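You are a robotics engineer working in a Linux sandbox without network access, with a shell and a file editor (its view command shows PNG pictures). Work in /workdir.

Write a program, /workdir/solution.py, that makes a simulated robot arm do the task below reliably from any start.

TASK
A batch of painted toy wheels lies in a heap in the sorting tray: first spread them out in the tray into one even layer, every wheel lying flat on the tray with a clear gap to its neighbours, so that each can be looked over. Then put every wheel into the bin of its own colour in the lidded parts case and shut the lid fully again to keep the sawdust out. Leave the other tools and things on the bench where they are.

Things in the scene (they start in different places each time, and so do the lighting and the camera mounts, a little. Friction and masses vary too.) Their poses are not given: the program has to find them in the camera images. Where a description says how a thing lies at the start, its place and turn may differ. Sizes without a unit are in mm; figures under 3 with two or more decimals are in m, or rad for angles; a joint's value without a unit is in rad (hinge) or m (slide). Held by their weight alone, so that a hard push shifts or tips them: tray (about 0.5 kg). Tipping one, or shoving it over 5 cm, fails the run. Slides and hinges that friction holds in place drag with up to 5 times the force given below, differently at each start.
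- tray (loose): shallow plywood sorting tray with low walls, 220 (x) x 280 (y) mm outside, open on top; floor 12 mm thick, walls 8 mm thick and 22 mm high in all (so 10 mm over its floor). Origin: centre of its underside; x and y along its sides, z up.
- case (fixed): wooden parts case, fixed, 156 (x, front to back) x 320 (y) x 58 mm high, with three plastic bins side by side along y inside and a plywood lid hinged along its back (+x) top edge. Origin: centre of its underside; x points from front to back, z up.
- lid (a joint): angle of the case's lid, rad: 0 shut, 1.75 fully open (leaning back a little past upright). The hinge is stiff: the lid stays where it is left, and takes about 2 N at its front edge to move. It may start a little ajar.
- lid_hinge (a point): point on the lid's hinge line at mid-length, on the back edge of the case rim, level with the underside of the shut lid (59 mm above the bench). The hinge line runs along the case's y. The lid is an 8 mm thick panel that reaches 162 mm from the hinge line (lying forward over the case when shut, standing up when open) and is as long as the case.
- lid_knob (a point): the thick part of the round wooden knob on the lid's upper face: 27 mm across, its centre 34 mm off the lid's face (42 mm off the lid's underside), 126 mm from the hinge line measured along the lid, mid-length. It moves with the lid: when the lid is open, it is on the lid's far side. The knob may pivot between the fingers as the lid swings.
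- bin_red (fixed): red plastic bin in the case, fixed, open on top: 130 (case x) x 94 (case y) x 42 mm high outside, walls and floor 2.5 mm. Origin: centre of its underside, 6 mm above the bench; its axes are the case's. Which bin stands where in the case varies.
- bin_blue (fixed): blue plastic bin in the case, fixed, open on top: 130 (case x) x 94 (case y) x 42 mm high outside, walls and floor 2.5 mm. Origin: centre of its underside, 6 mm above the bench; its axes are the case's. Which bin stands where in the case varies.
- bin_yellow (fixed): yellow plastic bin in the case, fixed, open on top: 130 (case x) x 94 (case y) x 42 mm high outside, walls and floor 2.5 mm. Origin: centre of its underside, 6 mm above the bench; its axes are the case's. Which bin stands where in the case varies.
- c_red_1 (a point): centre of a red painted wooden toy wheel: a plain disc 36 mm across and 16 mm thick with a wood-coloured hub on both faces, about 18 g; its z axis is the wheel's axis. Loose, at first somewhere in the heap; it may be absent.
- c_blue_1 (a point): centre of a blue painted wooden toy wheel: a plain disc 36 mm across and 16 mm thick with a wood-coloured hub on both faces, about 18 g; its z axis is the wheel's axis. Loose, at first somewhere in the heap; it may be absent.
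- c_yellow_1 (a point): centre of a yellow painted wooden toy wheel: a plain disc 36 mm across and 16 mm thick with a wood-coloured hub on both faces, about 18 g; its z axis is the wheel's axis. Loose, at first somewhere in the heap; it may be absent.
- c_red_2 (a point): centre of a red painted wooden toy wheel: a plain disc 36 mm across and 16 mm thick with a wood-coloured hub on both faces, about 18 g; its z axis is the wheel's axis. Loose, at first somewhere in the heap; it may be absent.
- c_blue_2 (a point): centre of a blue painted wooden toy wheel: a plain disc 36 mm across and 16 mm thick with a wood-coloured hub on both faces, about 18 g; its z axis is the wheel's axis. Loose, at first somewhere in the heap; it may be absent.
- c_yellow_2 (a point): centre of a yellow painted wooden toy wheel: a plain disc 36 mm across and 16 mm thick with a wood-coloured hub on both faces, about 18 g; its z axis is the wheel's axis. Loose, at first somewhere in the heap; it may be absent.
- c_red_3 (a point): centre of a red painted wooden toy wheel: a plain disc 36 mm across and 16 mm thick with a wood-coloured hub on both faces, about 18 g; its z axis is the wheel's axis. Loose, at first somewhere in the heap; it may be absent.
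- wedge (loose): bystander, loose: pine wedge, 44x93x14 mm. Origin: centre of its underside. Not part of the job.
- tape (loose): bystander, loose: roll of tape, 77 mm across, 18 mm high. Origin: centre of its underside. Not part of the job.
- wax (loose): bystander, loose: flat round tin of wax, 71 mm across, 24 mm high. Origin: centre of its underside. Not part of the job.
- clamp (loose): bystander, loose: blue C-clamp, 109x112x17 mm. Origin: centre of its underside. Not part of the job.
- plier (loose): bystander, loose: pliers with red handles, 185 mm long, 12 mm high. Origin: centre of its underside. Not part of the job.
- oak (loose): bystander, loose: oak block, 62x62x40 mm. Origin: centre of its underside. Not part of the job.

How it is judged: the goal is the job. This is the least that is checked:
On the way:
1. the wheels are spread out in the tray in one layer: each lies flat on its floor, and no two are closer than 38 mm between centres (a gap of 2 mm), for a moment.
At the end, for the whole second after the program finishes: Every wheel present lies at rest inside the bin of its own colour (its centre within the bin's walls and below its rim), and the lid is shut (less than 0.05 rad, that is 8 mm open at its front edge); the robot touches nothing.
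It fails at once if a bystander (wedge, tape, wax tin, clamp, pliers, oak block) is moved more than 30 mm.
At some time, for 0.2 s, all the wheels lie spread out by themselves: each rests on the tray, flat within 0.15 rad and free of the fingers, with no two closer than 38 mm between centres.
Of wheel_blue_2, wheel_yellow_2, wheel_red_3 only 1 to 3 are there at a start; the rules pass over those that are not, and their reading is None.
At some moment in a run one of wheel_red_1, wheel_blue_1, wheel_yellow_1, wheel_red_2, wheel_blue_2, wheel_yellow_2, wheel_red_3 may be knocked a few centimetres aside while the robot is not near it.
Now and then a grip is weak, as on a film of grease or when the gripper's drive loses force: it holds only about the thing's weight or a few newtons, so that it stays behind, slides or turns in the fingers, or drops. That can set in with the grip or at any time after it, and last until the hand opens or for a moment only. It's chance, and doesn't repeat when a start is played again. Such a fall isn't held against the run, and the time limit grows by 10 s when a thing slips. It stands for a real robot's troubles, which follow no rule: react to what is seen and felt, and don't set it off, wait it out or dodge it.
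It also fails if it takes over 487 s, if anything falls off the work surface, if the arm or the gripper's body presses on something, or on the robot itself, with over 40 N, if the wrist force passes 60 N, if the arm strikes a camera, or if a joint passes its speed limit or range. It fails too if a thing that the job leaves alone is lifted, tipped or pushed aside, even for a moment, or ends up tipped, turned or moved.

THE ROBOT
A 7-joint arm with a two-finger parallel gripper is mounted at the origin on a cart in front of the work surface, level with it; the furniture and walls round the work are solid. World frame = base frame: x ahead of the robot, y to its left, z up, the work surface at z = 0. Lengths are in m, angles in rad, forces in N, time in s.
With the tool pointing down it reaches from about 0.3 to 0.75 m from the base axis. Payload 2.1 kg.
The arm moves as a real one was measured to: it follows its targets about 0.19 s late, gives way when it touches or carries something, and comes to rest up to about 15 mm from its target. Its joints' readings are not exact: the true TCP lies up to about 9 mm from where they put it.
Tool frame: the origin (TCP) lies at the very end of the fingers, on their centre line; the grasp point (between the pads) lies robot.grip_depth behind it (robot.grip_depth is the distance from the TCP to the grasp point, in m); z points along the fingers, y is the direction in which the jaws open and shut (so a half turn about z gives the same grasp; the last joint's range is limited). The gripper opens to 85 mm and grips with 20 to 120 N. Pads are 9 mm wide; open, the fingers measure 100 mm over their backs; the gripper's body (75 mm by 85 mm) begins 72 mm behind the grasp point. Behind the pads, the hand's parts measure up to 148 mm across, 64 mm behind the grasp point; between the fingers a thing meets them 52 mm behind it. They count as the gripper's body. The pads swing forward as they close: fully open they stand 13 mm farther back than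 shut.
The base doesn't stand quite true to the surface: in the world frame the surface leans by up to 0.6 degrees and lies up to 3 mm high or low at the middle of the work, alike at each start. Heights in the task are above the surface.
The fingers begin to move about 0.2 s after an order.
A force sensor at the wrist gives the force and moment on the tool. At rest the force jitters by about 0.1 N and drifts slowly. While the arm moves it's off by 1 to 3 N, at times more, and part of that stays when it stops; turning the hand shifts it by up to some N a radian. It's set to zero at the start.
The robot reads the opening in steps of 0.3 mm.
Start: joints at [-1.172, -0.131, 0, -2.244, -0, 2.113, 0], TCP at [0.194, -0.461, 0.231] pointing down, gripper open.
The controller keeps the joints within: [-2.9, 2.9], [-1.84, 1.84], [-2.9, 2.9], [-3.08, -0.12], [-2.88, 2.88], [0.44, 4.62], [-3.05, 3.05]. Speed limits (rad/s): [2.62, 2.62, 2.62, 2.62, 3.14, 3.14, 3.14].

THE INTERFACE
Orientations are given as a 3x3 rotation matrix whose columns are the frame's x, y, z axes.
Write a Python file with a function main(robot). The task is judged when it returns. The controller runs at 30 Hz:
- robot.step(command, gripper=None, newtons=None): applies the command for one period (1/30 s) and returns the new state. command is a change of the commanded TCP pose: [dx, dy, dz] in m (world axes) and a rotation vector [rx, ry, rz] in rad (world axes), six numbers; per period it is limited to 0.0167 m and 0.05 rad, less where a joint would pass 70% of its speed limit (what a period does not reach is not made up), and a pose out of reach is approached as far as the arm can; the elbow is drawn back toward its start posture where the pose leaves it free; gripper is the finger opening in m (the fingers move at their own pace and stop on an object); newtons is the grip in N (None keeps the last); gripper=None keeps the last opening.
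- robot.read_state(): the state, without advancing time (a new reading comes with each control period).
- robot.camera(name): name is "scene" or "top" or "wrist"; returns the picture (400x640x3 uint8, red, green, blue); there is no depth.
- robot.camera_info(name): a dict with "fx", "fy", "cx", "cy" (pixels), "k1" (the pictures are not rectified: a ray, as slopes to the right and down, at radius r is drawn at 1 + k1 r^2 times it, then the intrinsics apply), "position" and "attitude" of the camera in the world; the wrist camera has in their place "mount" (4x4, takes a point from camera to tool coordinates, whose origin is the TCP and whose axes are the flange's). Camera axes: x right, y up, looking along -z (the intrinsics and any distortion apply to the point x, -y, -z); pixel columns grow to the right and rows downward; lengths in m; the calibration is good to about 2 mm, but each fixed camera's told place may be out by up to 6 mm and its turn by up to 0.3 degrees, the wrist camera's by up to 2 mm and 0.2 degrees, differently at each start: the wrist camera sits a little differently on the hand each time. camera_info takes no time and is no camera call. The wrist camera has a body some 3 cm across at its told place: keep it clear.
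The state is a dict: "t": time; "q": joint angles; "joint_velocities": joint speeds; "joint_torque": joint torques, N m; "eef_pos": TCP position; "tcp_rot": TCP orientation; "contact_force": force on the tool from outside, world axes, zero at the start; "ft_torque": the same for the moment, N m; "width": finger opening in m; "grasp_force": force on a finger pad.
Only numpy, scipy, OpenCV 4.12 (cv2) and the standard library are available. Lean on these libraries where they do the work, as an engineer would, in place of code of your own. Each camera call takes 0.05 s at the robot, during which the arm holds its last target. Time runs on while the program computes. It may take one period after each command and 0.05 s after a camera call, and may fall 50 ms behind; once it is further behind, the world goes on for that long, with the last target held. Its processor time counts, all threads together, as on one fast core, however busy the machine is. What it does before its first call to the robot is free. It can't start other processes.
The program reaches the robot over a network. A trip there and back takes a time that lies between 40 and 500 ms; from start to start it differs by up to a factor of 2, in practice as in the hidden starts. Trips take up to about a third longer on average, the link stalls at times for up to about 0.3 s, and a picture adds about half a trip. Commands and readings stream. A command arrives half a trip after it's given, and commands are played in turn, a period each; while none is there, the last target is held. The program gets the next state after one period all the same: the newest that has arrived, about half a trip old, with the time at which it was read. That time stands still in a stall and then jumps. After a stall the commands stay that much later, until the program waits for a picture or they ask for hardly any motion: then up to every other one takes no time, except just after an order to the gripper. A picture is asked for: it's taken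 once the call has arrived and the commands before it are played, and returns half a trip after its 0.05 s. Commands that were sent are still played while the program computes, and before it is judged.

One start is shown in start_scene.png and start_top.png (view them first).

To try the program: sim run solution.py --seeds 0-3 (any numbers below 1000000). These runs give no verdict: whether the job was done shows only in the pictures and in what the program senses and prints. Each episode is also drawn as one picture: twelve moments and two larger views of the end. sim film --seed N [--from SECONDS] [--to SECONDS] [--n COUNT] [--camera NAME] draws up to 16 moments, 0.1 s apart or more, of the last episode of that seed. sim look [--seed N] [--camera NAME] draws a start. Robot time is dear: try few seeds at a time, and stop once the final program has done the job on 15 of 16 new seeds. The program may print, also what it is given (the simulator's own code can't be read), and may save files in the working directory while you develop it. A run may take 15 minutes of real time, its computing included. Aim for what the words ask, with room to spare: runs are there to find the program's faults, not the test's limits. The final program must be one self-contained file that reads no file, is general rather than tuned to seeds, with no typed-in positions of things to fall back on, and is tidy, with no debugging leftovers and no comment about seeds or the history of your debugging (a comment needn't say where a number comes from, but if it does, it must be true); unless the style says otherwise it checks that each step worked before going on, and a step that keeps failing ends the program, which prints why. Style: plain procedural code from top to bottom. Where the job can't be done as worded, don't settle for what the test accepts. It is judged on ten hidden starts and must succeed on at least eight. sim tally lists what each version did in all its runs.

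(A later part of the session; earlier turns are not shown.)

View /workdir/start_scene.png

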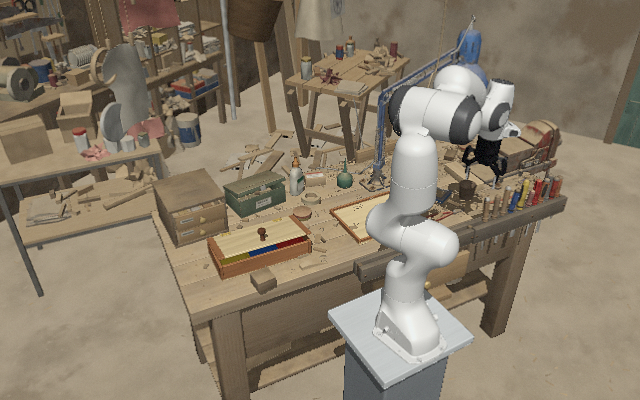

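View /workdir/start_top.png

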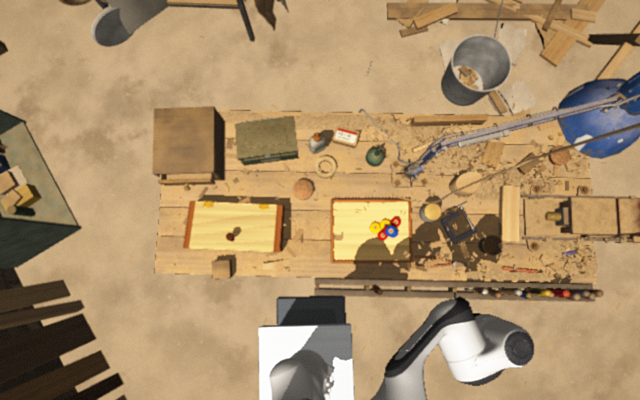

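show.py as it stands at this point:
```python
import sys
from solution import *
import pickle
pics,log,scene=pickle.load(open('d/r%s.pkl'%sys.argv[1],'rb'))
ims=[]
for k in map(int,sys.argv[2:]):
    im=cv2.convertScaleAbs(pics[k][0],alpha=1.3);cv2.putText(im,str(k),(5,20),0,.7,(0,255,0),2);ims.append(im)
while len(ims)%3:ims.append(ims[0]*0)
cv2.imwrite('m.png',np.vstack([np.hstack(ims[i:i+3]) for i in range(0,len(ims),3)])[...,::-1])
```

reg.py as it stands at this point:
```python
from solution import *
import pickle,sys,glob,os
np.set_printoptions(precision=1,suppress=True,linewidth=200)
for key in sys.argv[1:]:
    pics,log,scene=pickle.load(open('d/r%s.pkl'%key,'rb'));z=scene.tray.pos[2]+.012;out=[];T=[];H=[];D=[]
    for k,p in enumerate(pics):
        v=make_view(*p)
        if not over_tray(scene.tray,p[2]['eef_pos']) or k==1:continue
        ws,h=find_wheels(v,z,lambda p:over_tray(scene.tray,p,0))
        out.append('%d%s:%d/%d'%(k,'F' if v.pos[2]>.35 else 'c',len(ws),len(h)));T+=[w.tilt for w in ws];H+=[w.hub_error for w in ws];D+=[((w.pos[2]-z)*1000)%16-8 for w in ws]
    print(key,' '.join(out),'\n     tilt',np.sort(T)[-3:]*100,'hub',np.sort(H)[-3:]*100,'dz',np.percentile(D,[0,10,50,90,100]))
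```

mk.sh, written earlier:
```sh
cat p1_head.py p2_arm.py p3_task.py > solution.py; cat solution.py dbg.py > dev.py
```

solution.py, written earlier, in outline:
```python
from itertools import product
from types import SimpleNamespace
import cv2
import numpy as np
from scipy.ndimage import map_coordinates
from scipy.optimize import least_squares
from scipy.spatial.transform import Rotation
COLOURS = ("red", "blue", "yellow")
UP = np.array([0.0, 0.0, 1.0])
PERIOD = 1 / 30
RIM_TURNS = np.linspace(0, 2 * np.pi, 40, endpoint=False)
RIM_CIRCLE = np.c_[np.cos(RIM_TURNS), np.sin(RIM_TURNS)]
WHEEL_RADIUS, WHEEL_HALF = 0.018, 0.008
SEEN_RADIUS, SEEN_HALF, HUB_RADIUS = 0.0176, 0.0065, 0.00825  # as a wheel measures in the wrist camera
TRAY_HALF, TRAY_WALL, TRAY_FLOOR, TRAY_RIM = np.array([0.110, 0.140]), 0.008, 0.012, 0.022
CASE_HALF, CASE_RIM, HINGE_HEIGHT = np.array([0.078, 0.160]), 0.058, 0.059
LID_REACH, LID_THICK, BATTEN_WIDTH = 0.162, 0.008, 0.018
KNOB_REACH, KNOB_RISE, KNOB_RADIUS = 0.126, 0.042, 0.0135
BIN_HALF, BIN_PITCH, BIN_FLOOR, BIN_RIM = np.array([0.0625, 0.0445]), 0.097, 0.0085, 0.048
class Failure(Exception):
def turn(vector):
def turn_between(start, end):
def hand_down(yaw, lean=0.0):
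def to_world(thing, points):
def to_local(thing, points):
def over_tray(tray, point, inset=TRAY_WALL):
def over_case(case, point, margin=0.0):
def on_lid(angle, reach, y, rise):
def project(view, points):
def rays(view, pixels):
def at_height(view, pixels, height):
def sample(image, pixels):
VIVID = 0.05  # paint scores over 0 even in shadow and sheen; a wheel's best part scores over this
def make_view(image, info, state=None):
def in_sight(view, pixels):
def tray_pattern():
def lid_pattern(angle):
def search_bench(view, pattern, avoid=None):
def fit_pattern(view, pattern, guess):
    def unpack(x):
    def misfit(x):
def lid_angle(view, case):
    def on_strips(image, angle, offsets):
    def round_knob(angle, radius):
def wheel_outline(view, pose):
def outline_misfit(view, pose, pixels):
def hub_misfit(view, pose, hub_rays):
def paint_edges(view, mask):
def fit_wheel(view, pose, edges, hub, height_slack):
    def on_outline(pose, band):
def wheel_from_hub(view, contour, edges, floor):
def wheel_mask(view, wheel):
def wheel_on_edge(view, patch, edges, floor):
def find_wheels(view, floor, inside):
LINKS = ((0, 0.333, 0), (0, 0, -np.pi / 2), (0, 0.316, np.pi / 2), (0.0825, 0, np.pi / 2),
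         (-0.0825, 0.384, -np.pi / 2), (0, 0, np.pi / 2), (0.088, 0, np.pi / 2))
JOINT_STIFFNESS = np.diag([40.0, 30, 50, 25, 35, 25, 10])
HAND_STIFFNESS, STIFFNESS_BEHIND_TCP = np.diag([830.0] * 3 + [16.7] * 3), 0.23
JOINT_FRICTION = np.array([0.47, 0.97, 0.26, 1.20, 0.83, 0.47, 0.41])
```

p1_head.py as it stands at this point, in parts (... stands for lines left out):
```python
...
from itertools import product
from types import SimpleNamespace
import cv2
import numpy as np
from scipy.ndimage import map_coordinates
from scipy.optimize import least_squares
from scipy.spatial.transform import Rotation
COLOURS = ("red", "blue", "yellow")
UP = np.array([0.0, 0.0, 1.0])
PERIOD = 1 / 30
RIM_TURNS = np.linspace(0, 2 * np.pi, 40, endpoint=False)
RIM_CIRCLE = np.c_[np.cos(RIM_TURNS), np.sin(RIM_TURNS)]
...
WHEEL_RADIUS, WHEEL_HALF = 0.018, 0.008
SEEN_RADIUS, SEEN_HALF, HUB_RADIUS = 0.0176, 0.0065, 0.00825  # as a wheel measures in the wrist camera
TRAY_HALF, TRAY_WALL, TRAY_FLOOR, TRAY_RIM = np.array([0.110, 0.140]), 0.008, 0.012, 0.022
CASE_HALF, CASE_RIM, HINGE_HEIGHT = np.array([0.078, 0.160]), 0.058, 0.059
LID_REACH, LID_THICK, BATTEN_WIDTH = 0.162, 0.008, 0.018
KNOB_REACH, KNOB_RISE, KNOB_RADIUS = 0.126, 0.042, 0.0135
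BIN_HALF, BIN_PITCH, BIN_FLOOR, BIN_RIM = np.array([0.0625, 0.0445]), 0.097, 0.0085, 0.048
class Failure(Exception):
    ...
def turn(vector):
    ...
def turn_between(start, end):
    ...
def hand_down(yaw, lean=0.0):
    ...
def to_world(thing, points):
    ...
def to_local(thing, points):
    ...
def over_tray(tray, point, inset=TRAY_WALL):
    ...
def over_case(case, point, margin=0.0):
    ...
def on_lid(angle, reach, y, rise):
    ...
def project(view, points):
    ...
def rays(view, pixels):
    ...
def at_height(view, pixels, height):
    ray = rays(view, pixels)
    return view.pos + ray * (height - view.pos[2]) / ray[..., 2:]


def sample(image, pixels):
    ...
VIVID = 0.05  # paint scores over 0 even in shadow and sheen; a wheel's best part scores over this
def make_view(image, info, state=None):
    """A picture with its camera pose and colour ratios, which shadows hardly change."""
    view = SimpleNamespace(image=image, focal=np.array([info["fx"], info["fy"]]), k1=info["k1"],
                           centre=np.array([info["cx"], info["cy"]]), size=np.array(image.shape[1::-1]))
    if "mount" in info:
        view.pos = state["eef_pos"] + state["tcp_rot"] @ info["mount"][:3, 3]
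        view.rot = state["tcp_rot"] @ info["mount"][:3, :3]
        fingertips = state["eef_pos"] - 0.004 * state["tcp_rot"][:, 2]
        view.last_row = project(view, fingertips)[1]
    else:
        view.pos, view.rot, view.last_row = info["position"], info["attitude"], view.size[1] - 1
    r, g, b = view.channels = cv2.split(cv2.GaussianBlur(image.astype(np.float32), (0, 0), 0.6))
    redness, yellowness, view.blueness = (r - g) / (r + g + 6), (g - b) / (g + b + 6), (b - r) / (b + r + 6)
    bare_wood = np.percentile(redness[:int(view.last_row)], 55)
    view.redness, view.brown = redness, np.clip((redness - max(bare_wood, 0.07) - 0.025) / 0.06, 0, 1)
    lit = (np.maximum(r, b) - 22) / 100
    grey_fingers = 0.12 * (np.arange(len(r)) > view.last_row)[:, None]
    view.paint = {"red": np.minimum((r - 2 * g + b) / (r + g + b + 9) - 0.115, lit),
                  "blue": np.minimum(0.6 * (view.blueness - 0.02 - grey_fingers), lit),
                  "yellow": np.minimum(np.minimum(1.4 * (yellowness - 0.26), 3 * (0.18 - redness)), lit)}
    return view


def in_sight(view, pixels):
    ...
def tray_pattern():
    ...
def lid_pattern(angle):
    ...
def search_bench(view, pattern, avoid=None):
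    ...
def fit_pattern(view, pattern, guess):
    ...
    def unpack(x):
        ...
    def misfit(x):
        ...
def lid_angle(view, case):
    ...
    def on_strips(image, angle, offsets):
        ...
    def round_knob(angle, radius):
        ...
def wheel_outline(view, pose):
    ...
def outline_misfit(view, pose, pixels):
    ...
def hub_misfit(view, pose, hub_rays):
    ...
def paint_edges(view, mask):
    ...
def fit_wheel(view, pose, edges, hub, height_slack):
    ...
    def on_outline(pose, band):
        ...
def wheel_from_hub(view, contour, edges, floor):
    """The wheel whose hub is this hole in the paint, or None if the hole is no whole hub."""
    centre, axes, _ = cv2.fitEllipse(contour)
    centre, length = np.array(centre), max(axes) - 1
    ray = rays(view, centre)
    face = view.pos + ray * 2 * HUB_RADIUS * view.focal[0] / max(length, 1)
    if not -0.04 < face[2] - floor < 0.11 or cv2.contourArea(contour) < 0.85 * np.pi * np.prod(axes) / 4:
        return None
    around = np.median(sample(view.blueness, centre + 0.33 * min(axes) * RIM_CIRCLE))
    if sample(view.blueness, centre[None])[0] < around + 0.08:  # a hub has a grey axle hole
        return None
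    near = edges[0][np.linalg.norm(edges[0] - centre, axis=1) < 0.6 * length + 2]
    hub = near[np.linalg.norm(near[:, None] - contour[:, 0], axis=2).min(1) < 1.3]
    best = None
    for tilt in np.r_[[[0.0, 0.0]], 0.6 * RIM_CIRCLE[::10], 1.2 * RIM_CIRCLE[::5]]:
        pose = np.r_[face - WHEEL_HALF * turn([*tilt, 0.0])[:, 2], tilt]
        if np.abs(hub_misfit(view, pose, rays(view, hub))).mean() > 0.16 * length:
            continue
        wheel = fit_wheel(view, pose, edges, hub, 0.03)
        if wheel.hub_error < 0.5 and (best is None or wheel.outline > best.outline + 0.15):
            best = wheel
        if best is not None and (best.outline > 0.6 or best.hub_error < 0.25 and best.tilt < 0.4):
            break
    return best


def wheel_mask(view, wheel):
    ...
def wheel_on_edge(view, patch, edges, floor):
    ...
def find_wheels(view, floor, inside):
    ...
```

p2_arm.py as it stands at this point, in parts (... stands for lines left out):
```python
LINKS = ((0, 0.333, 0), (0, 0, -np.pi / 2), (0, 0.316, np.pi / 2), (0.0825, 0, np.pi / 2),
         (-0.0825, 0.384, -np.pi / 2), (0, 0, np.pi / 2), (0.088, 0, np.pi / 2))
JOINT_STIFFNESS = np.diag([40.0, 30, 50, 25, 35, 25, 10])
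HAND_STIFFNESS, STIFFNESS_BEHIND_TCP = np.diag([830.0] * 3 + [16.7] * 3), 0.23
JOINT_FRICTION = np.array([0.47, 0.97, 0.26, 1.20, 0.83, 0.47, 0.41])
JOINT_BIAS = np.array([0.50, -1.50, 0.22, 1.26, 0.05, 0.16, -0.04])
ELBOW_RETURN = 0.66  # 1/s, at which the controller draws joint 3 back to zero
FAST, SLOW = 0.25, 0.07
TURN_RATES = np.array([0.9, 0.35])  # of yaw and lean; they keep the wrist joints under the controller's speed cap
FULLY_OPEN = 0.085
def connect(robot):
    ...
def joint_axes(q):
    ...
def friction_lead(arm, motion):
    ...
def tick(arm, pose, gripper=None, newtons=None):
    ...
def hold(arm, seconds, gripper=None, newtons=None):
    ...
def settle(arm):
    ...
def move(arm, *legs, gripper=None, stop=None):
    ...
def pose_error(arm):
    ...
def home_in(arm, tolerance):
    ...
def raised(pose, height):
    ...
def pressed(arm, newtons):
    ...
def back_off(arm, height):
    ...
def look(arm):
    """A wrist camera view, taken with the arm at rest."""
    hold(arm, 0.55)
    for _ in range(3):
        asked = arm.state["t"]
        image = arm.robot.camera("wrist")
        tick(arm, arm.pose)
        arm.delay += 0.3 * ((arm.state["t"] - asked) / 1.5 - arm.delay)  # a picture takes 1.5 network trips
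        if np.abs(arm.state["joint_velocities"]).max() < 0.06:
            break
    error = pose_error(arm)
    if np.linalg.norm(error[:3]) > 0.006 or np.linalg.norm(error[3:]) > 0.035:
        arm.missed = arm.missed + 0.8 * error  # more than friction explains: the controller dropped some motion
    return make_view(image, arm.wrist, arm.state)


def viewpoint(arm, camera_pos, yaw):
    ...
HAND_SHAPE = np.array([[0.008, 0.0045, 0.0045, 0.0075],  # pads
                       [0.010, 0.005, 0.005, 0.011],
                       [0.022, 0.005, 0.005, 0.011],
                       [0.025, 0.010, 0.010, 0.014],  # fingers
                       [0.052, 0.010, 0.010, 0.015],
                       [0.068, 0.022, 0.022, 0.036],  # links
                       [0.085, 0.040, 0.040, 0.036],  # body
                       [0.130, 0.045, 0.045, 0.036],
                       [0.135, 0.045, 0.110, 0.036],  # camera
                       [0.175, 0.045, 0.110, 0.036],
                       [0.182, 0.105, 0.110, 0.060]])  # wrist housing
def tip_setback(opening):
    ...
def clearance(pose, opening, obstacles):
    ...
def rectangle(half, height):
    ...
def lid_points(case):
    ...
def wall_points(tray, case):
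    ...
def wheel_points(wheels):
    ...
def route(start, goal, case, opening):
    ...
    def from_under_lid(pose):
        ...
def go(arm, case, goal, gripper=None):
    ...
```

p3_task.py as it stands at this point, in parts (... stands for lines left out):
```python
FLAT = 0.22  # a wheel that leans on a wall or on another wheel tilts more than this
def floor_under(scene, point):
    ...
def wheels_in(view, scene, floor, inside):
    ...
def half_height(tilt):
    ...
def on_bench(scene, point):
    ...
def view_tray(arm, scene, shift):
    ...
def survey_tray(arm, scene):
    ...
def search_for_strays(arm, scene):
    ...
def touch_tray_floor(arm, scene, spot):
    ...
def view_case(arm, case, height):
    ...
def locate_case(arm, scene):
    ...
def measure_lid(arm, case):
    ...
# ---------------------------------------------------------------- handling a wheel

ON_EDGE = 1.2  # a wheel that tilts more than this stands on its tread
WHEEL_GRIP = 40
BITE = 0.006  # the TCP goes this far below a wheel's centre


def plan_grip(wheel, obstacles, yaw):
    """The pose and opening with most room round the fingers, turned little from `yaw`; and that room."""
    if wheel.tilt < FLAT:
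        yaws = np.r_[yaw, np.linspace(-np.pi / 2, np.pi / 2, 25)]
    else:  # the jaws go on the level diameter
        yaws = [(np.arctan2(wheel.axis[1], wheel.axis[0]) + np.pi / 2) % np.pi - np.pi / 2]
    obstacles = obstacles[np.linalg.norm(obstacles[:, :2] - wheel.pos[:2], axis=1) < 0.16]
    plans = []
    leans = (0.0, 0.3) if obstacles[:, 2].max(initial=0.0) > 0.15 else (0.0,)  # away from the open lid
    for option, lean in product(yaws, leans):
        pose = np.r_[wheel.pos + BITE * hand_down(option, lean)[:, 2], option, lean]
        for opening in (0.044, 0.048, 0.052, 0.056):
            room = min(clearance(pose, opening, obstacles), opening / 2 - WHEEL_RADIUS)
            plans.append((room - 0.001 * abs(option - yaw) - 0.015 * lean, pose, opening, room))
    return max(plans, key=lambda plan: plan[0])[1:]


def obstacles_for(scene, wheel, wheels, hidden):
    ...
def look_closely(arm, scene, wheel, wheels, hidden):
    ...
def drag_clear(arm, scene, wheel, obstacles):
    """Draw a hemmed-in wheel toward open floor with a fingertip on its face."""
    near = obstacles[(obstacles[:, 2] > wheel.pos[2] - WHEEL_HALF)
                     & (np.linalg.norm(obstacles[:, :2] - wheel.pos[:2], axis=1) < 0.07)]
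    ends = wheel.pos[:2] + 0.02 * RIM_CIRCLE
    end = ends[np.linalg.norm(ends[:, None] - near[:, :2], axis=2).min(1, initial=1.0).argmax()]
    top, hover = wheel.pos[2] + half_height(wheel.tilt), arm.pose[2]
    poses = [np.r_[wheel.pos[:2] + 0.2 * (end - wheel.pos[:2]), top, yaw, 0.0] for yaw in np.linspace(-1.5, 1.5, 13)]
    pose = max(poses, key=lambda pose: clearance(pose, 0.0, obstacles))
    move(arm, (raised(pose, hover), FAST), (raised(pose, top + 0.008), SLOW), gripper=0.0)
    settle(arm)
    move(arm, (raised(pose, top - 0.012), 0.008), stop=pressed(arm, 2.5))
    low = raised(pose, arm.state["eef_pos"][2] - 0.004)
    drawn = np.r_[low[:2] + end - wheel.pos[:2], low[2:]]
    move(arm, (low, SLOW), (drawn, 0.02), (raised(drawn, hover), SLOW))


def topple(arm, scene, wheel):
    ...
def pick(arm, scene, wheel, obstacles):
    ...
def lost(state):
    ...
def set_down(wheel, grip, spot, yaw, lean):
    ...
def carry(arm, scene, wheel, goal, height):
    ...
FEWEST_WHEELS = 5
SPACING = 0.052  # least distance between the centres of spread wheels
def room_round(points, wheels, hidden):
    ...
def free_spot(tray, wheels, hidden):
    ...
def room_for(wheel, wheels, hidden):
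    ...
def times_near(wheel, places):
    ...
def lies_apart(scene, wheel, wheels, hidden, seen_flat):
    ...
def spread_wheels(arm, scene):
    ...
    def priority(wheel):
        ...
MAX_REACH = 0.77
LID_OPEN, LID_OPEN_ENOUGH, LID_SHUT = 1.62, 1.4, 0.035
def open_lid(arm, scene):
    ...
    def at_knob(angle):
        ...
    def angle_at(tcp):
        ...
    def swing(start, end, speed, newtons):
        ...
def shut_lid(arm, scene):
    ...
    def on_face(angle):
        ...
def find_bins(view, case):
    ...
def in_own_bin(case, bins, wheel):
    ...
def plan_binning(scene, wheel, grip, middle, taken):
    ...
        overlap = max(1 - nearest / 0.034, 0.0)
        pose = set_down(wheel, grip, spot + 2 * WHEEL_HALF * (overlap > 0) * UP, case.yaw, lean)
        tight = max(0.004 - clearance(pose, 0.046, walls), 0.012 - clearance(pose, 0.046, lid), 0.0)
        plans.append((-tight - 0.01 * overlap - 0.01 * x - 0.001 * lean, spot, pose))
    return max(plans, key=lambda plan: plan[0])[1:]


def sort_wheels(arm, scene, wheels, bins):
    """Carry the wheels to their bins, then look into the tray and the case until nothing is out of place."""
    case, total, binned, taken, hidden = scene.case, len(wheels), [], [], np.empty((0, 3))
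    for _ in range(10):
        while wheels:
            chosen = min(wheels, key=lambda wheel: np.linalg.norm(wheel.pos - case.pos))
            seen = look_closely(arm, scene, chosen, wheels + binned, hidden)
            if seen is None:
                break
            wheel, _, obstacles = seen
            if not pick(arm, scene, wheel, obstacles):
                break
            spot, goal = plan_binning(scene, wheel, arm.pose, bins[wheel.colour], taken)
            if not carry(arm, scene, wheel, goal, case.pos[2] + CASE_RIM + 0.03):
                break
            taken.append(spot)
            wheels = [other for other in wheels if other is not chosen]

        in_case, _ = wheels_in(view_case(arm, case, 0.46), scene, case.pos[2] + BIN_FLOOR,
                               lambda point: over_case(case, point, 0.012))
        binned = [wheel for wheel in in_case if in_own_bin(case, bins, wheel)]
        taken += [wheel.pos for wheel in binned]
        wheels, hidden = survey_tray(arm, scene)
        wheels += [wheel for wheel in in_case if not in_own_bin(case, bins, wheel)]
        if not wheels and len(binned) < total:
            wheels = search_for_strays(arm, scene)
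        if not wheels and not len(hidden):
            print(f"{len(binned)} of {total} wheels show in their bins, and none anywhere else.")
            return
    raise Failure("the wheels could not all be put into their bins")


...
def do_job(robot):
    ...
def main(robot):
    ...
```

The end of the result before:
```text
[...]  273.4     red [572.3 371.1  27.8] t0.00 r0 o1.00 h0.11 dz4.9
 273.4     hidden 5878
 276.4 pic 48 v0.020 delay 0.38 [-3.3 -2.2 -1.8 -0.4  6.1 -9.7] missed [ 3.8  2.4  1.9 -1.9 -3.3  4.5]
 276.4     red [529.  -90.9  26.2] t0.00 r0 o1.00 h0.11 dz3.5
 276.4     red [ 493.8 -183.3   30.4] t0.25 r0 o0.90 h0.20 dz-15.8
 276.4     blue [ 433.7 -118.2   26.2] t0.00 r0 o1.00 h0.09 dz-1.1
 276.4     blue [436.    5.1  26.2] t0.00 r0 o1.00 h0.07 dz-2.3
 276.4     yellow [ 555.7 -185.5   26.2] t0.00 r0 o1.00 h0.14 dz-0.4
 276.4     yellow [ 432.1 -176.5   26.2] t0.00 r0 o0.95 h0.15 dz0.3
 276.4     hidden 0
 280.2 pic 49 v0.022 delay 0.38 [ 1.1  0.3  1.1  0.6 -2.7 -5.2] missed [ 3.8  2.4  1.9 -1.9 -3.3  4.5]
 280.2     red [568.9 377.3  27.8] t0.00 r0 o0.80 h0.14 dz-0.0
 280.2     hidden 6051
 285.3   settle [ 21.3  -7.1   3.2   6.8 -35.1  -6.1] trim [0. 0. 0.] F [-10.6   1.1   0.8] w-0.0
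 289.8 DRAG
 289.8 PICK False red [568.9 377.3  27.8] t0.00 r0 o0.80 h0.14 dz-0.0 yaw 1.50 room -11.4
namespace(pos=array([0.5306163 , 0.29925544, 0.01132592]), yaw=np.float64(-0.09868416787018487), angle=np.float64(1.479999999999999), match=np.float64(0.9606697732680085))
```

```bash
cd /workdir; python3 show.py 389711 40 43 46; python3 - <<'E'
from solution import *
import pickle
pics,log,scene=pickle.load(open('d/r389711.pkl','rb'));o=[]
for k in (40,43,46):
    v=make_view(*pics[k]);o.append(np.dstack([(v.paint[c]>0)*(120+135*(v.paint[c]>VIVID)) for c in ('blue','yellow','red')]).astype(np.uint8))
cv2.imwrite('m.png',np.vstack([cv2.imread('m.png'),np.hstack(o)]))
E
```

View /workdir/m.png

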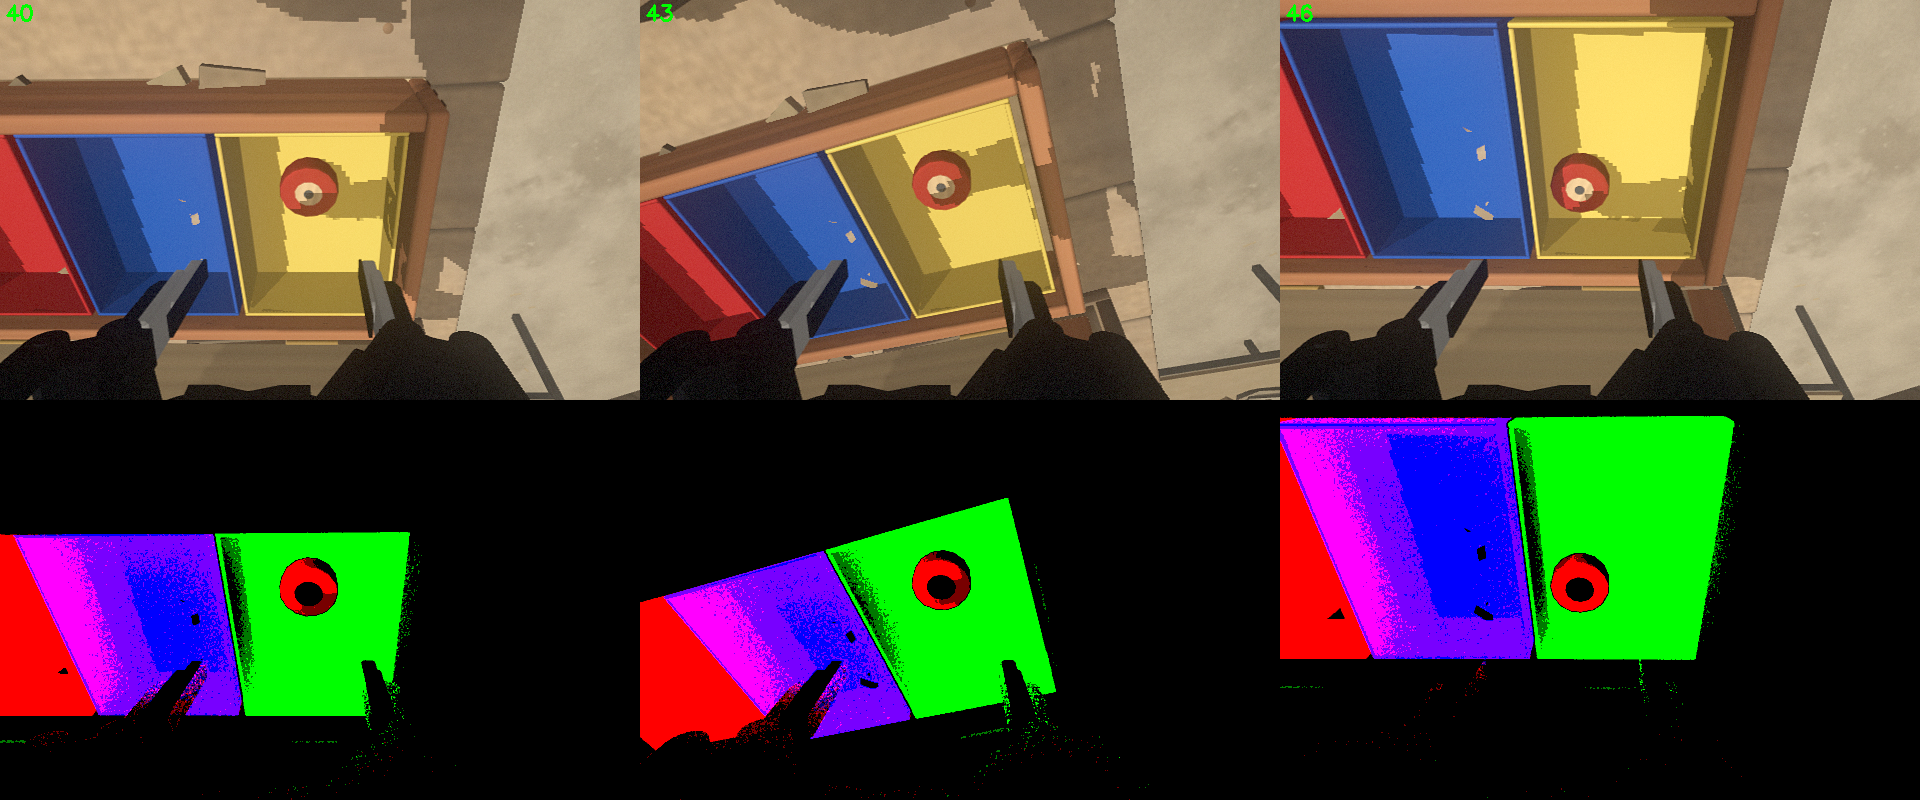

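```bash
cd /workdir; python3 - <<'E'
s=open('p1_head.py').read()
a=s.index('    view.paint = {');b=s.index("    return view\n",a)
s=s[:a]+'''    view.paint = {"red": np.min([(r - 2 * g + b) / (r + g + b + 9) - 0.115, redness - 0.15, lit], axis=0),
                  "blue": np.min([0.6 * (view.blueness - 0.02 - grey_fingers), lit], axis=0),
                  "yellow": np.min([1.4 * (yellowness - 0.26), 3 * (0.18 - redness), lit], axis=0)}
'''+s[b:]
open('p1_head.py','w').write(s)
s=open('p2_arm.py').read()
s=s.replace("> 0.006 or np.linalg.norm(error[3:]) > 0.035","> 0.009 or np.linalg.norm(error[3:]) > 0.04")
open('p2_arm.py','w').write(s)
s=open('p3_task.py').read()
s=s.replace("    leans = (0.0, 0.3) if obstacles[:, 2].max(initial=0.0) > 0.15 else (0.0,)  # away from the open lid\n","").replace("in product(yaws, leans)","in product(yaws, leans_near(obstacles))")
s=s.replace("def plan_grip",'''def leans_near(obstacles):
    """The leans worth trying: only the open lid is tall enough to lean away from."""
    return (0.0, 0.2, 0.4) if obstacles[:, 2].max(initial=0.0) > 0.15 else (0.0,)


def plan_grip''').replace("- 0.015 * lean, pose","- 0.01 * lean, pose")
a=s.index("    ends = wheel.pos[:2]");b=s.index("    move(arm, (raised(pose, hover), FAST), (raised(pose, top + 0.008)")
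s=s[:a]+'''    ends = wheel.pos[:2] + 0.028 * RIM_CIRCLE
    ends = ends[[np.linalg.norm(near[:, :2] - (wheel.pos[:2] + end) / 2, axis=1).min(initial=1.0) > 0.014
                 for end in ends]] if False else ends
    end = ends[np.linalg.norm(ends[:, None] - near[:, :2], axis=2).min(1, initial=1.0).argmax()]
    top, hover = wheel.pos[2] + half_height(wheel.tilt), arm.pose[2]
    poses = [np.r_[wheel.pos[:2] + 0.2 * (end - wheel.pos[:2]), top, yaw, lean]
             for yaw, lean in product(np.linspace(-1.5, 1.5, 13), leans_near(obstacles))]
    pose = max(poses, key=lambda pose: min(clearance(pose, 0.0, obstacles), 0.012)
               - 0.002 * abs(pose[3] - arm.pose[3]) - 0.005 * pose[4])
'''.replace('''    ends = ends[[np.linalg.norm(near[:, :2] - (wheel.pos[:2] + end) / 2, axis=1).min(initial=1.0) > 0.014
                 for end in ends]] if False else ends
''','')+s[b:]
s=s.replace("""            seen = look_closely(arm, scene, chosen, wheels + binned, hidden)
            if seen is None:
                break
            wheel, _, obstacles = seen
            if not pick(arm, scene, wheel, obstacles):
                break
""","""            wheel = take(arm, scene, chosen, wheels + binned, hidden)
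            if wheel is None:
                break
""").replace("def sort_wheels",'''def take(arm, scene, wheel, wheels, hidden):
    """Get a wheel into the fingers, with a fresh look before each try. Returns it, or None."""
    for _ in range(3):
        seen = look_closely(arm, scene, wheel, wheels, hidden)
        if seen is None:
            break
        wheel, wheels, obstacles = seen
        if pick(arm, scene, wheel, obstacles):
            return wheel
    return None


def sort_wheels''')
open('p3_task.py','w').write(s)
E
sh mk.sh; python3 - <<'E'
import solution as S, pickle, numpy as np
pics,log,scene=pickle.load(open('d/r389711.pkl','rb'))
f=S.fit_wheel
def g(*a):
    w=f(*a);print('   fit',w.hub_error,w.outline,w.tilt);return w
S.fit_wheel=g
for k in (40,):
    v=S.make_view(*pics[k]);print(v.blueness[194,300:318].round(2));ws,h=S.find_wheels(v,.02,lambda p:abs(p[1]-.39)<.04 and abs(p[0]-.53)<.04);print(ws)
E
python3 reg.py 364465 389711 397737 384499
```

```text
[-0.22 -0.22 -0.22 -0.2  -0.13 -0.13 -0.15 -0.16 -0.17 -0.18 -0.2  -0.2
 -0.22 -0.25 -0.27 -0.28 -0.27 -0.28]
   fit 0.0 0.5 1.4848615466808055
   fit 0.0 0.7 1.2528801560343523
   fit 0.0 0.8 1.395409366608763
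   fit 0.0 0.75 1.2231927343909683
   fit 0.0 0.8 0.644609271031758
   fit 0.0 0.85 0.8551411521830841
   fit 0.0 0.4 1.2360208542968756
[]
364465 0F:2/241 4F:2/237 5c:2/513 6F:5/0 7c:5/0 8F:5/0 9c:5/0 10F:5/0 11c:4/0 12F:5/0 13c:3/350 14F:5/0 15c:3/0 16F:5/0 20c:2/166 21c:2/391 22c:3/0 23c:1/0 24c:1/0 26F:0/0 
     tilt [28.4 28.6 28.6] hub [28.2 28.7 33.9] dz [-5.6 -1.9  0.3  3.6  7.8]
389711 0F:4/144 4F:3/250 5c:2/608 6F:4/234 7c:3/705 8F:6/97 9c:6/234 10F:6/94 11c:5/117 12F:7/0 13c:5/0 14F:7/0 15c:4/355 16F:7/0 17c:4/383 18F:7/0 19c:6/152 20F:7/0 21c:4/223 22F:7/0 23F:6/0 27F:7/0 31c:3/0 33F:6/0 36F:6/0 39F:6/0 42F:6/0 45F:6/0 48F:6/0 51F:6/0 54F:6/0 57F:6/0 60F:6/0 
     tilt [74.1 74.9 74.9] hub [35.4 40.1 49.2] dz [-8.  -2.8  0.4  3.5  6.9]
397737 0F:2/234 4F:2/234 5c:2/501 6F:3/238 7c:3/516 8F:6/0 9c:6/0 10F:6/0 11c:6/0 12F:6/0 13c:4/212 14F:6/0 18c:3/746 19c:3/228 20c:4/0 21c:2/141 22c:2/0 23c:1/0 25F:0/0 
     tilt [4.1 4.7 6.2] hub [24.4 25.2 25.6] dz [-5.8 -4.2 -2.   2.9  5.6]
384499 0F:3/262 4F:3/257 5c:5/0 6F:6/47 7c:5/80 8F:5/154 9c:4/359 10F:7/0 11c:7/0 12F:7/0 13c:5/248 14F:7/0 15c:6/75 16F:7/0 17c:6/171 18F:7/0 19F:6/12 27c:3/492 29F:6/0 31c:3/348 33F:5/0 34c:4/76 35c:3/277 36c:1/347 37c:2/0 38c:1/0 40F:0/0 41F:0/0 44F:0/0 
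     tilt [14.3 15.  15.4] hub [20.8 21.2 26.7] dz [-7.4 -5.3 -2.4  1.4  7.9]
```

```bash
cd /workdir; sed -i 's/< around + 0.08:/< around + 0.045:/' p1_head.py; sh mk.sh; sed -i 's/if _I.n==2:/if _I.n==99:/' injC.py; cat dev.py injC.py > devC.py; sim run devC.py --seeds 77; grep -A9 CARRY d/r389711.txt | tail -11
```

```text
seed 77: ran (358.24 s, 5.03 s of it while the program computed)
  peaks (forces smoothed over 0.04 s; joint_speed as a share of its limit): {'wrist_N': 21.79, 'joint_speed': 0.66}
  printed:
    7 wheels lie spread out in the tray.
    7 of 7 wheels show in their bins, and none anywhere else.
    The lid is shut.
    F>6 at [12, 27, 42, 66, 81, 96, 117, 120, 123, 243, 258, 306, 345, 348, 351, 354]
    key 389711 picks 19 ['127.3 LID 1.480', '135.3 INJECT False', '162.2 DRAG', '162.2 PICK False red [499.5 426.3  28.2] t0.00 r0 o0.70 h0.13 dz1.0 yaw 1.50 room -8.4', '172.5 PICK False red [515.6 406.8  28.2] t0.00 r0 o0.85 h0.14 dz-0.9 yaw 0.26 room 1.6', '181.2 DRAG', '181.2 PICK False red [514.5 408.1  28.2] t0.00 r0 o0.85 h0.12 dz-0.3 yaw 0.25 room 0.1', '197.2 INJECT False', '222.2 DRAG', '222.2 PICK False red [545.9 412.8  28.2] t0.00 r0 o0.80 h0.17 dz0.3 yaw 0.00 room -2.7', '356.7 LID -0.035']
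seed 77 drawn, picture: /workdir/pics/film_35_77.png
1 run
--
 336.2 CARRY True [542.  395.7  29.4] lean 0.30
 338.8 pic 41 v0.010 delay 0.36 [  1.7   5.7  -0.6  -7.   -2.  -10.2] missed [0. 0. 0. 0. 0. 0.]
 338.8     red [565.6 193.3  44.2] t0.00 r16 o0.10 h0.19 dz-2.5
 338.8     red [521.5 193.6  28.2] t0.00 r0 o0.00 h0.08 dz1.1
 338.8     red [484.1 198.9  28.2] t0.00 r0 o0.00 h0.07 dz-2.5
 338.8     blue [535.5 288.7  28.2] t0.00 r0 o0.00 h0.06 dz0.2
 338.8     blue [497.8 296.7  28.2] t0.00 r0 o0.00 h0.07 dz1.2
 338.8     yellow [547.3 383.3  28.2] t0.00 r0 o0.00 h0.10 dz-4.2
 338.8     yellow [508.7 390.9  28.2] t0.00 r0 o0.00 h0.08 dz-4.7
 338.8     hidden 4045
```

```bash
cd /workdir; awk 'length>120' solution.py; python3 -m pyflakes solution.py 2>&1 | head; md5sum solution.py; sim run solution.py --seeds 200-207 > f1.txt 2>&1; cat f1.txt
```

```text
8f8a372cfb2d131cfda2755e2d0b3af4  solution.py
seed 200: ran (227.41 s, 3.66 s of it while the program computed)
  peaks (forces smoothed over 0.04 s; joint_speed as a share of its limit): {'wrist_N': 21.95, 'joint_speed': 0.51}
  printed:
    6 wheels lie spread out in the tray.
    6 of 6 wheels show in their bins, and none anywhere else.
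    The lid is shut.
seed 201: ran (218.68 s, 3.17 s of it while the program computed)
  peaks (forces smoothed over 0.04 s; joint_speed as a share of its limit): {'wrist_N': 23.09, 'joint_speed': 0.48}
  printed:
    6 wheels lie spread out in the tray.
    6 of 6 wheels show in their bins, and none anywhere else.
    The lid is shut.
seed 202: ran (225.76 s, 3.73 s of it while the program computed)
  peaks (forces smoothed over 0.04 s; joint_speed as a share of its limit): {'wrist_N': 24.28, 'joint_speed': 0.49}
  printed:
    7 wheels lie spread out in the tray.
    7 of 7 wheels show in their bins, and none anywhere else.
    The lid is shut.
seed 203: ran (194.02 s, 3.09 s of it while the program computed)
  peaks (forces smoothed over 0.04 s; joint_speed as a share of its limit): {'wrist_N': 22.88, 'joint_speed': 0.59}
  printed:
    5 wheels lie spread out in the tray.
    5 of 5 wheels show in their bins, and none anywhere else.
    The lid is shut.
seed 204: ran (213.25 s, 3.67 s of it while the program computed)
  peaks (forces smoothed over 0.04 s; joint_speed as a share of its limit): {'wrist_N': 21.71, 'joint_speed': 0.47}
  printed:
    6 wheels lie spread out in the tray.
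    6 of 6 wheels show in their bins, and none anywhere else.
    The lid is shut.
seed 205: ran (185.05 s, 2.42 s of it while the program computed)
  peaks (forces smoothed over 0.04 s; joint_speed as a share of its limit): {'wrist_N': 22.48, 'joint_speed': 0.5}
  printed:
    5 wheels lie spread out in the tray.
    5 of 5 wheels show in their bins, and none anywhere else.
    The lid is shut.
seed 206: ran (227.34 s, 4.21 s of it while the program computed)
  peaks (forces smoothed over 0.04 s; joint_speed as a share of its limit): {'wrist_N': 22.99, 'joint_speed': 0.48}
  printed:
    6 wheels lie spread out in the tray.
    6 of 6 wheels show in their bins, and none anywhere else.
    The lid is shut.
seed 207: ran (191.39 s, 2.97 s of it while the program computed)
  peaks (forces smoothed over 0.04 s; joint_speed as a share of its limit): {'wrist_N': 21.9, 'joint_speed': 0.47}
  printed:
    5 wheels lie spread out in the tray.
    5 of 5 wheels show in their bins, and none anywhere else.
    The lid is shut.
seed 200 drawn, picture: /workdir/pics/film_43_200.png
seed 201 drawn, picture: /workdir/pics/film_43_201.png
seed 202 drawn, picture: /workdir/pics/film_43_202.png
seed 203 drawn, picture: /workdir/pics/film_43_203.png
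seed 204 drawn, picture: /workdir/pics/film_43_204.png
seed 205 drawn, picture: /workdir/pics/film_43_205.png
seed 206 drawn, picture: /workdir/pics/film_43_206.png
seed 207 drawn, picture: /workdir/pics/film_43_207.png
8 run
```

```bash
cd /workdir; sim run solution.py --seeds 208-215 > f2.txt 2>&1; grep -v drawn f2.txt; sim tally | tail -3
```

```text
seed 208: ran (207.84 s, 3.48 s of it while the program computed)
  peaks (forces smoothed over 0.04 s; joint_speed as a share of its limit): {'wrist_N': 21.38, 'joint_speed': 0.5}
  printed:
    7 wheels lie spread out in the tray.
    7 of 7 wheels show in their bins, and none anywhere else.
    The lid is shut.
seed 209: ran (192.25 s, 2.9 s of it while the program computed)
  peaks (forces smoothed over 0.04 s; joint_speed as a share of its limit): {'wrist_N': 22.25, 'joint_speed': 0.5}
  printed:
    5 wheels lie spread out in the tray.
    5 of 5 wheels show in their bins, and none anywhere else.
    The lid is shut.
seed 210: ran (178.16 s, 2.99 s of it while the program computed)
  peaks (forces smoothed over 0.04 s; joint_speed as a share of its limit): {'wrist_N': 22.47, 'joint_speed': 0.46}
  printed:
    5 wheels lie spread out in the tray.
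    5 of 5 wheels show in their bins, and none anywhere else.
    The lid is shut.
seed 211: ran (221.89 s, 3.26 s of it while the program computed)
  peaks (forces smoothed over 0.04 s; joint_speed as a share of its limit): {'wrist_N': 22.93, 'joint_speed': 0.5}
  printed:
    6 wheels lie spread out in the tray.
    6 of 6 wheels show in their bins, and none anywhere else.
    The lid is shut.
seed 212: ran (232.12 s, 3.66 s of it while the program computed)
  peaks (forces smoothed over 0.04 s; joint_speed as a share of its limit): {'wrist_N': 23.81, 'joint_speed': 0.51}
  printed:
    6 wheels lie spread out in the tray.
    6 of 6 wheels show in their bins, and none anywhere else.
    The lid is shut.
seed 213: ran (206.18 s, 3.4 s of it while the program computed)
  peaks (forces smoothed over 0.04 s; joint_speed as a share of its limit): {'wrist_N': 23.13, 'joint_speed': 0.47}
  printed:
    5 wheels lie spread out in the tray.
    5 of 5 wheels show in their bins, and none anywhere else.
    The lid is shut.
seed 214: ran (210.56 s, 3.18 s of it while the program computed)
  peaks (forces smoothed over 0.04 s; joint_speed as a share of its limit): {'wrist_N': 23.61, 'joint_speed': 0.6}
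  printed:
    6 wheels lie spread out in the tray.
    6 of 6 wheels show in their bins, and none anywhere else.
    The lid is shut.
seed 215: ran (230.57 s, 4.15 s of it while the program computed)
  peaks (forces smoothed over 0.04 s; joint_speed as a share of its limit): {'wrist_N': 21.22, 'joint_speed': 0.49}
  printed:
    7 wheels lie spread out in the tray.
    7 of 7 wheels show in their bins, and none anywhere else.
    The lid is shut.
8 run
version 13, devC.py: 1 runs, on seeds 77; peak wrist force 21 N, highest fall 23 mm, largest shift of a thing to be left alone 0 mm
version 14, devC.py: 1 runs, on seeds 77; peak wrist force 22 N, highest fall 18 mm, largest shift of a thing to be left alone 0 mm
version 15, solution.py as it stands: 16 runs, on seeds 200-215; peak wrist force 24 N, highest fall 4 mm, largest shift of a thing to be left alone 0 mm
```

```bash
cd /workdir; cat > chk.py <<'E'
import re,subprocess,cv2,numpy as np
t=open('f1.txt').read()+open('f2.txt').read();A=[]
def fr(s,t,cam):
    p=subprocess.run(f'sim film --seed {s} --from {t:.1f} --to {t:.1f} --n 1 --camera {cam}',shell=True,capture_output=True,text=True).stdout.split()[-1];return cv2.imread(p)
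for s,T,n in re.findall(r'seed (\d+): ran \(([\d.]+) s.*?(\d) wheels lie',t,re.S):
    T=float(T);n=int(n);a=fr(s,T-22-15.2*n-13,'top');b=fr(s,T-20.3,'wrist');c=fr(s,T,'scene')
    h,w=a.shape[:2];w=h*4//3
    cr=lambda im,x0,x1,y0,y1:cv2.resize(im[int(y0*h):int(y1*h),int(x0*w):int(x1*w)],(300,225),interpolation=cv2.INTER_CUBIC)
    im=np.hstack([cr(a,.42,.72,.42,.72),cr(b,.15,.85,0,.7),cr(c,.22,.52,.46,.76)]);cv2.putText(im,s,(4,20),0,.7,(0,255,0),2);A.append(im)
for k in (0,1): cv2.imwrite(f'm{k}.png',np.vstack([np.hstack(A[8*k+i:8*k+i+2]) for i in range(0,8,2)]))
E
python3 chk.py
```

View /workdir/m0.png

View /workdir/m1.png

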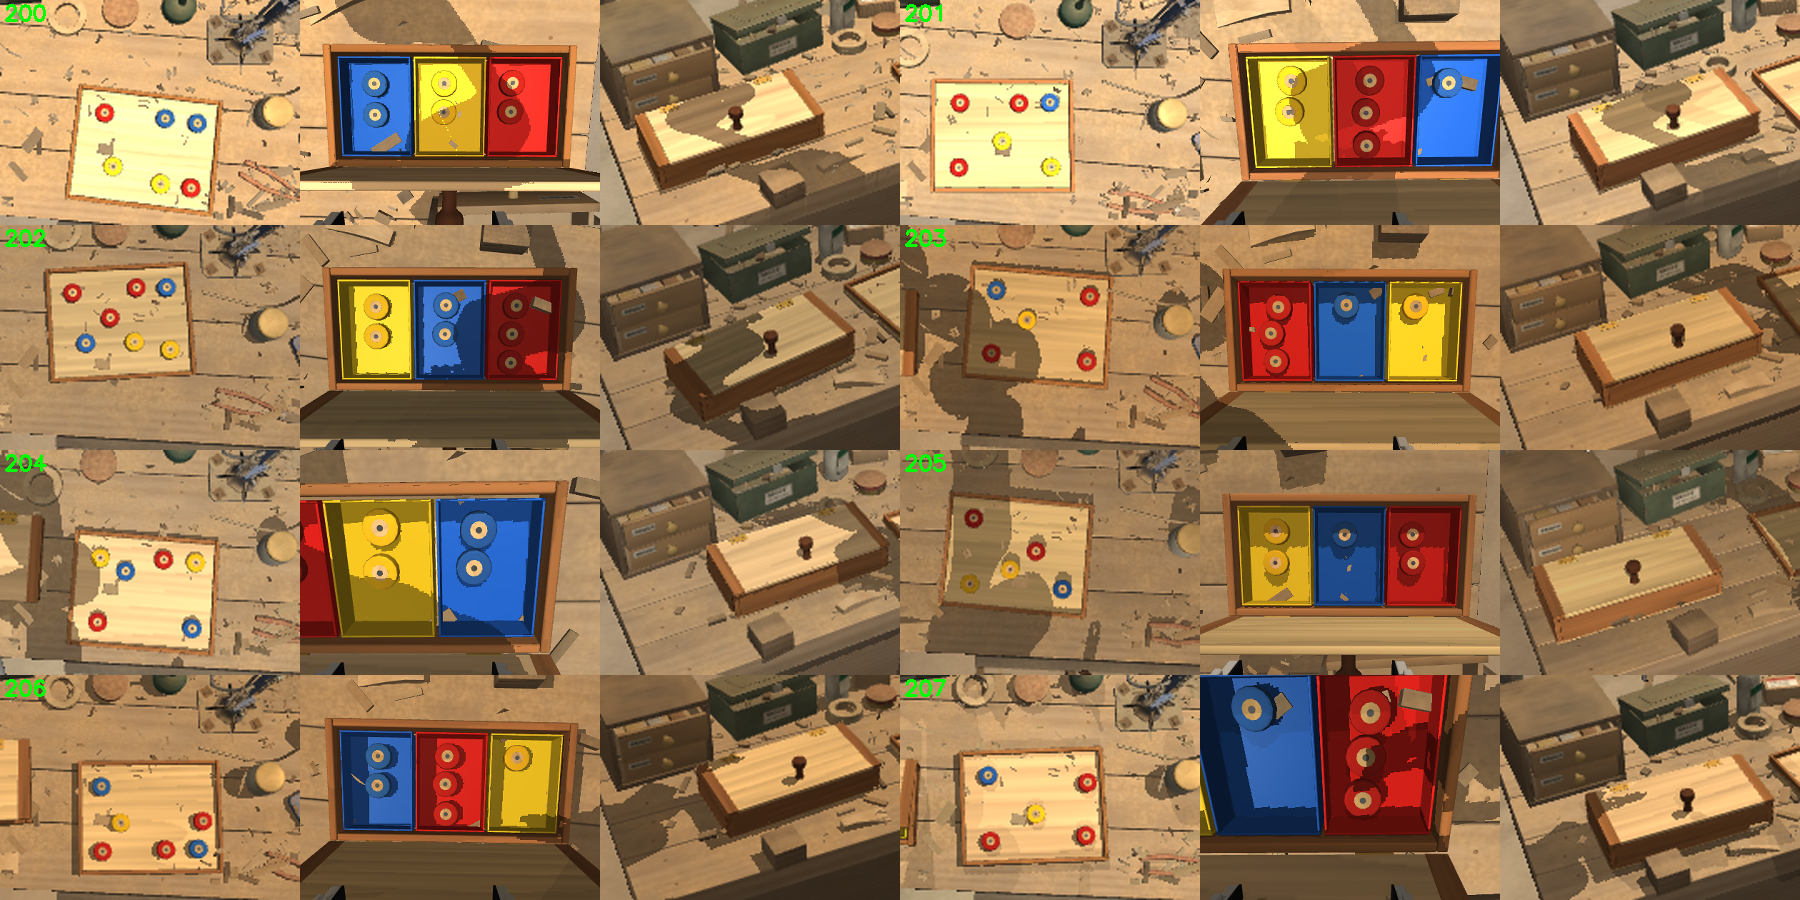

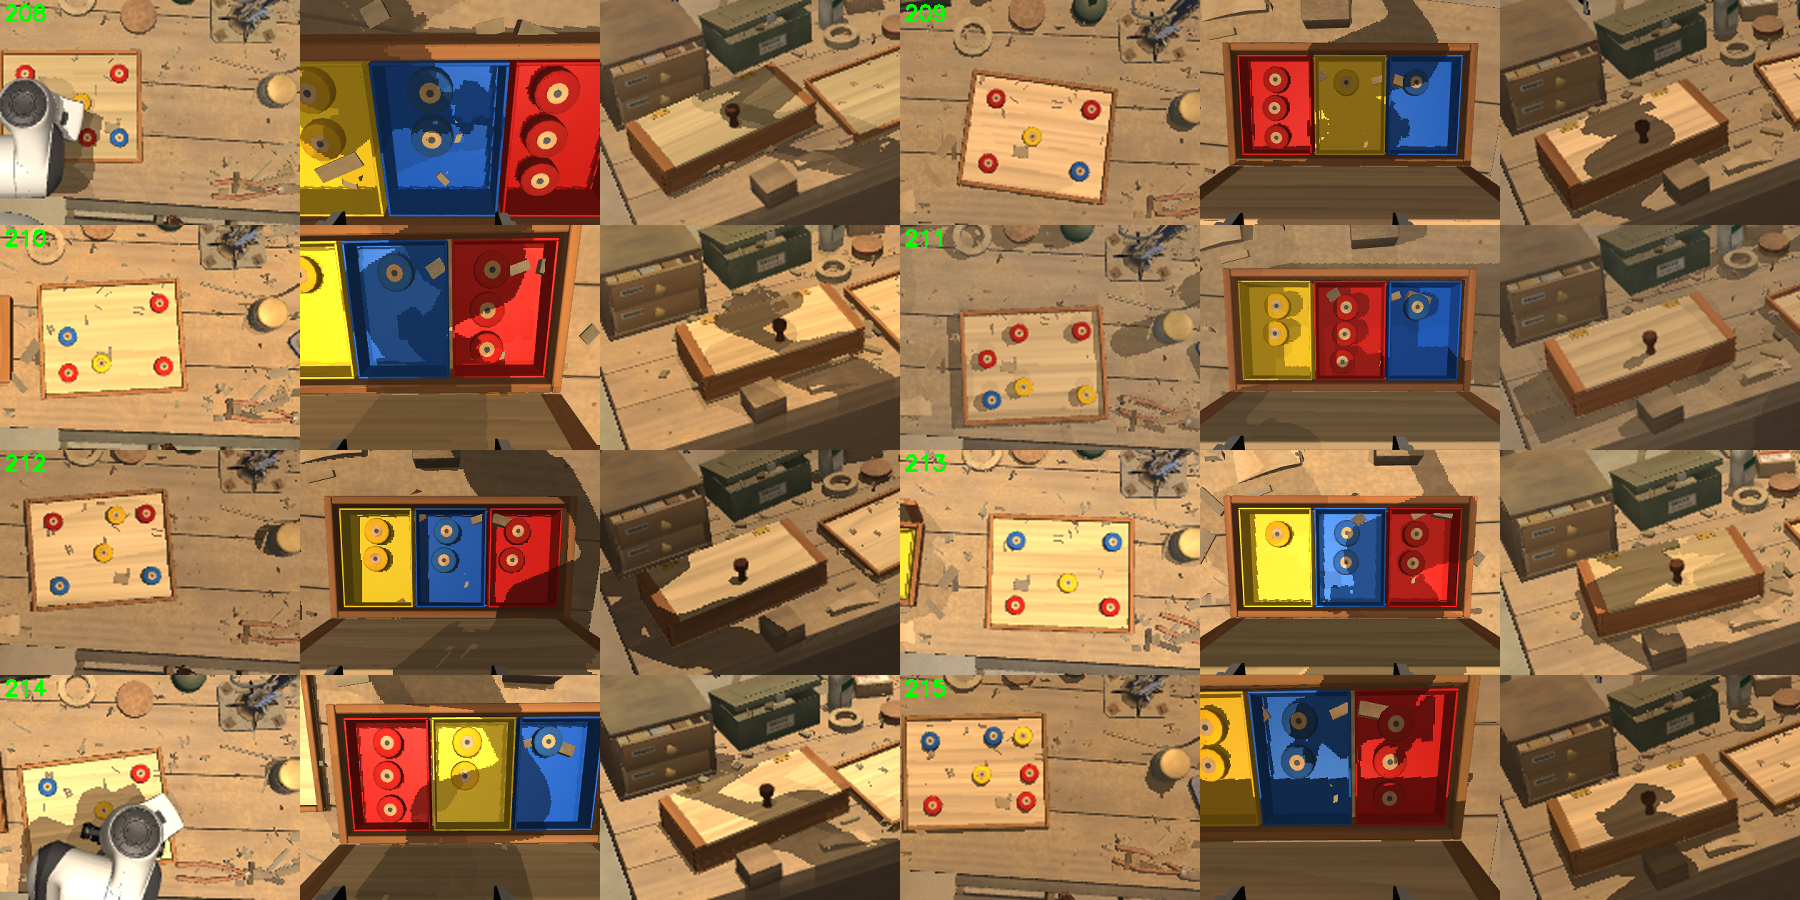

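```bash
cd /workdir && md5sum solution.py && wc -l solution.py && sim tally | tail -60
```

```text
8f8a372cfb2d131cfda2755e2d0b3af4  solution.py
1143 solution.py
versions 1-3: 5 runs
version 4, dev.py: 1 runs, on seeds 2; peak wrist force 11 N, highest fall 1 mm, largest shift of a thing to be left alone 0 mm
version 5, dev.py: 1 runs, on seeds 4; peak wrist force 29 N, highest fall 6 mm, largest shift of a thing to be left alone 0 mm
version 6, dev.py: 2 runs, on seeds 17,23; peak wrist force 22 N, highest fall 4 mm, largest shift of a thing to be left alone 0 mm
version 7, injA.py: 1 runs, on seeds 10; peak wrist force 23 N, highest fall 57 mm, largest shift of a thing to be left alone 0 mm
version 8, injB.py: 1 runs, on seeds 18; peak wrist force 13 N, highest fall 2 mm, largest shift of a thing to be left alone 0 mm
version 9, injB.py: 1 runs, on seeds 18; peak wrist force 22 N, highest fall 18 mm, largest shift of a thing to be left alone 0 mm
version 10, dev.py: 3 runs, on seeds 100-102; peak wrist force 25 N, highest fall 2 mm, largest shift of a thing to be left alone 0 mm
version 11, devlook.py: 12 runs, on seeds 20,25-26,35,43,67,77,110-114; peak wrist force 11 N, highest fall 0 mm, largest shift of a thing to be left alone 0 mm
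version 12, dev.py: 6 runs, on seeds 100,120-124; peak wrist force 25 N, highest fall 4 mm, largest shift of a thing to be left alone 0 mm
version 13, devC.py: 1 runs, on seeds 77; peak wrist force 21 N, highest fall 23 mm, largest shift of a thing to be left alone 0 mm
version 14, devC.py: 1 runs, on seeds 77; peak wrist force 22 N, highest fall 18 mm, largest shift of a thing to be left alone 0 mm
version 15, solution.py as it stands: 16 runs, on seeds 200-215; peak wrist force 24 N, highest fall 4 mm, largest shift of a thing to be left alone 0 mm
```

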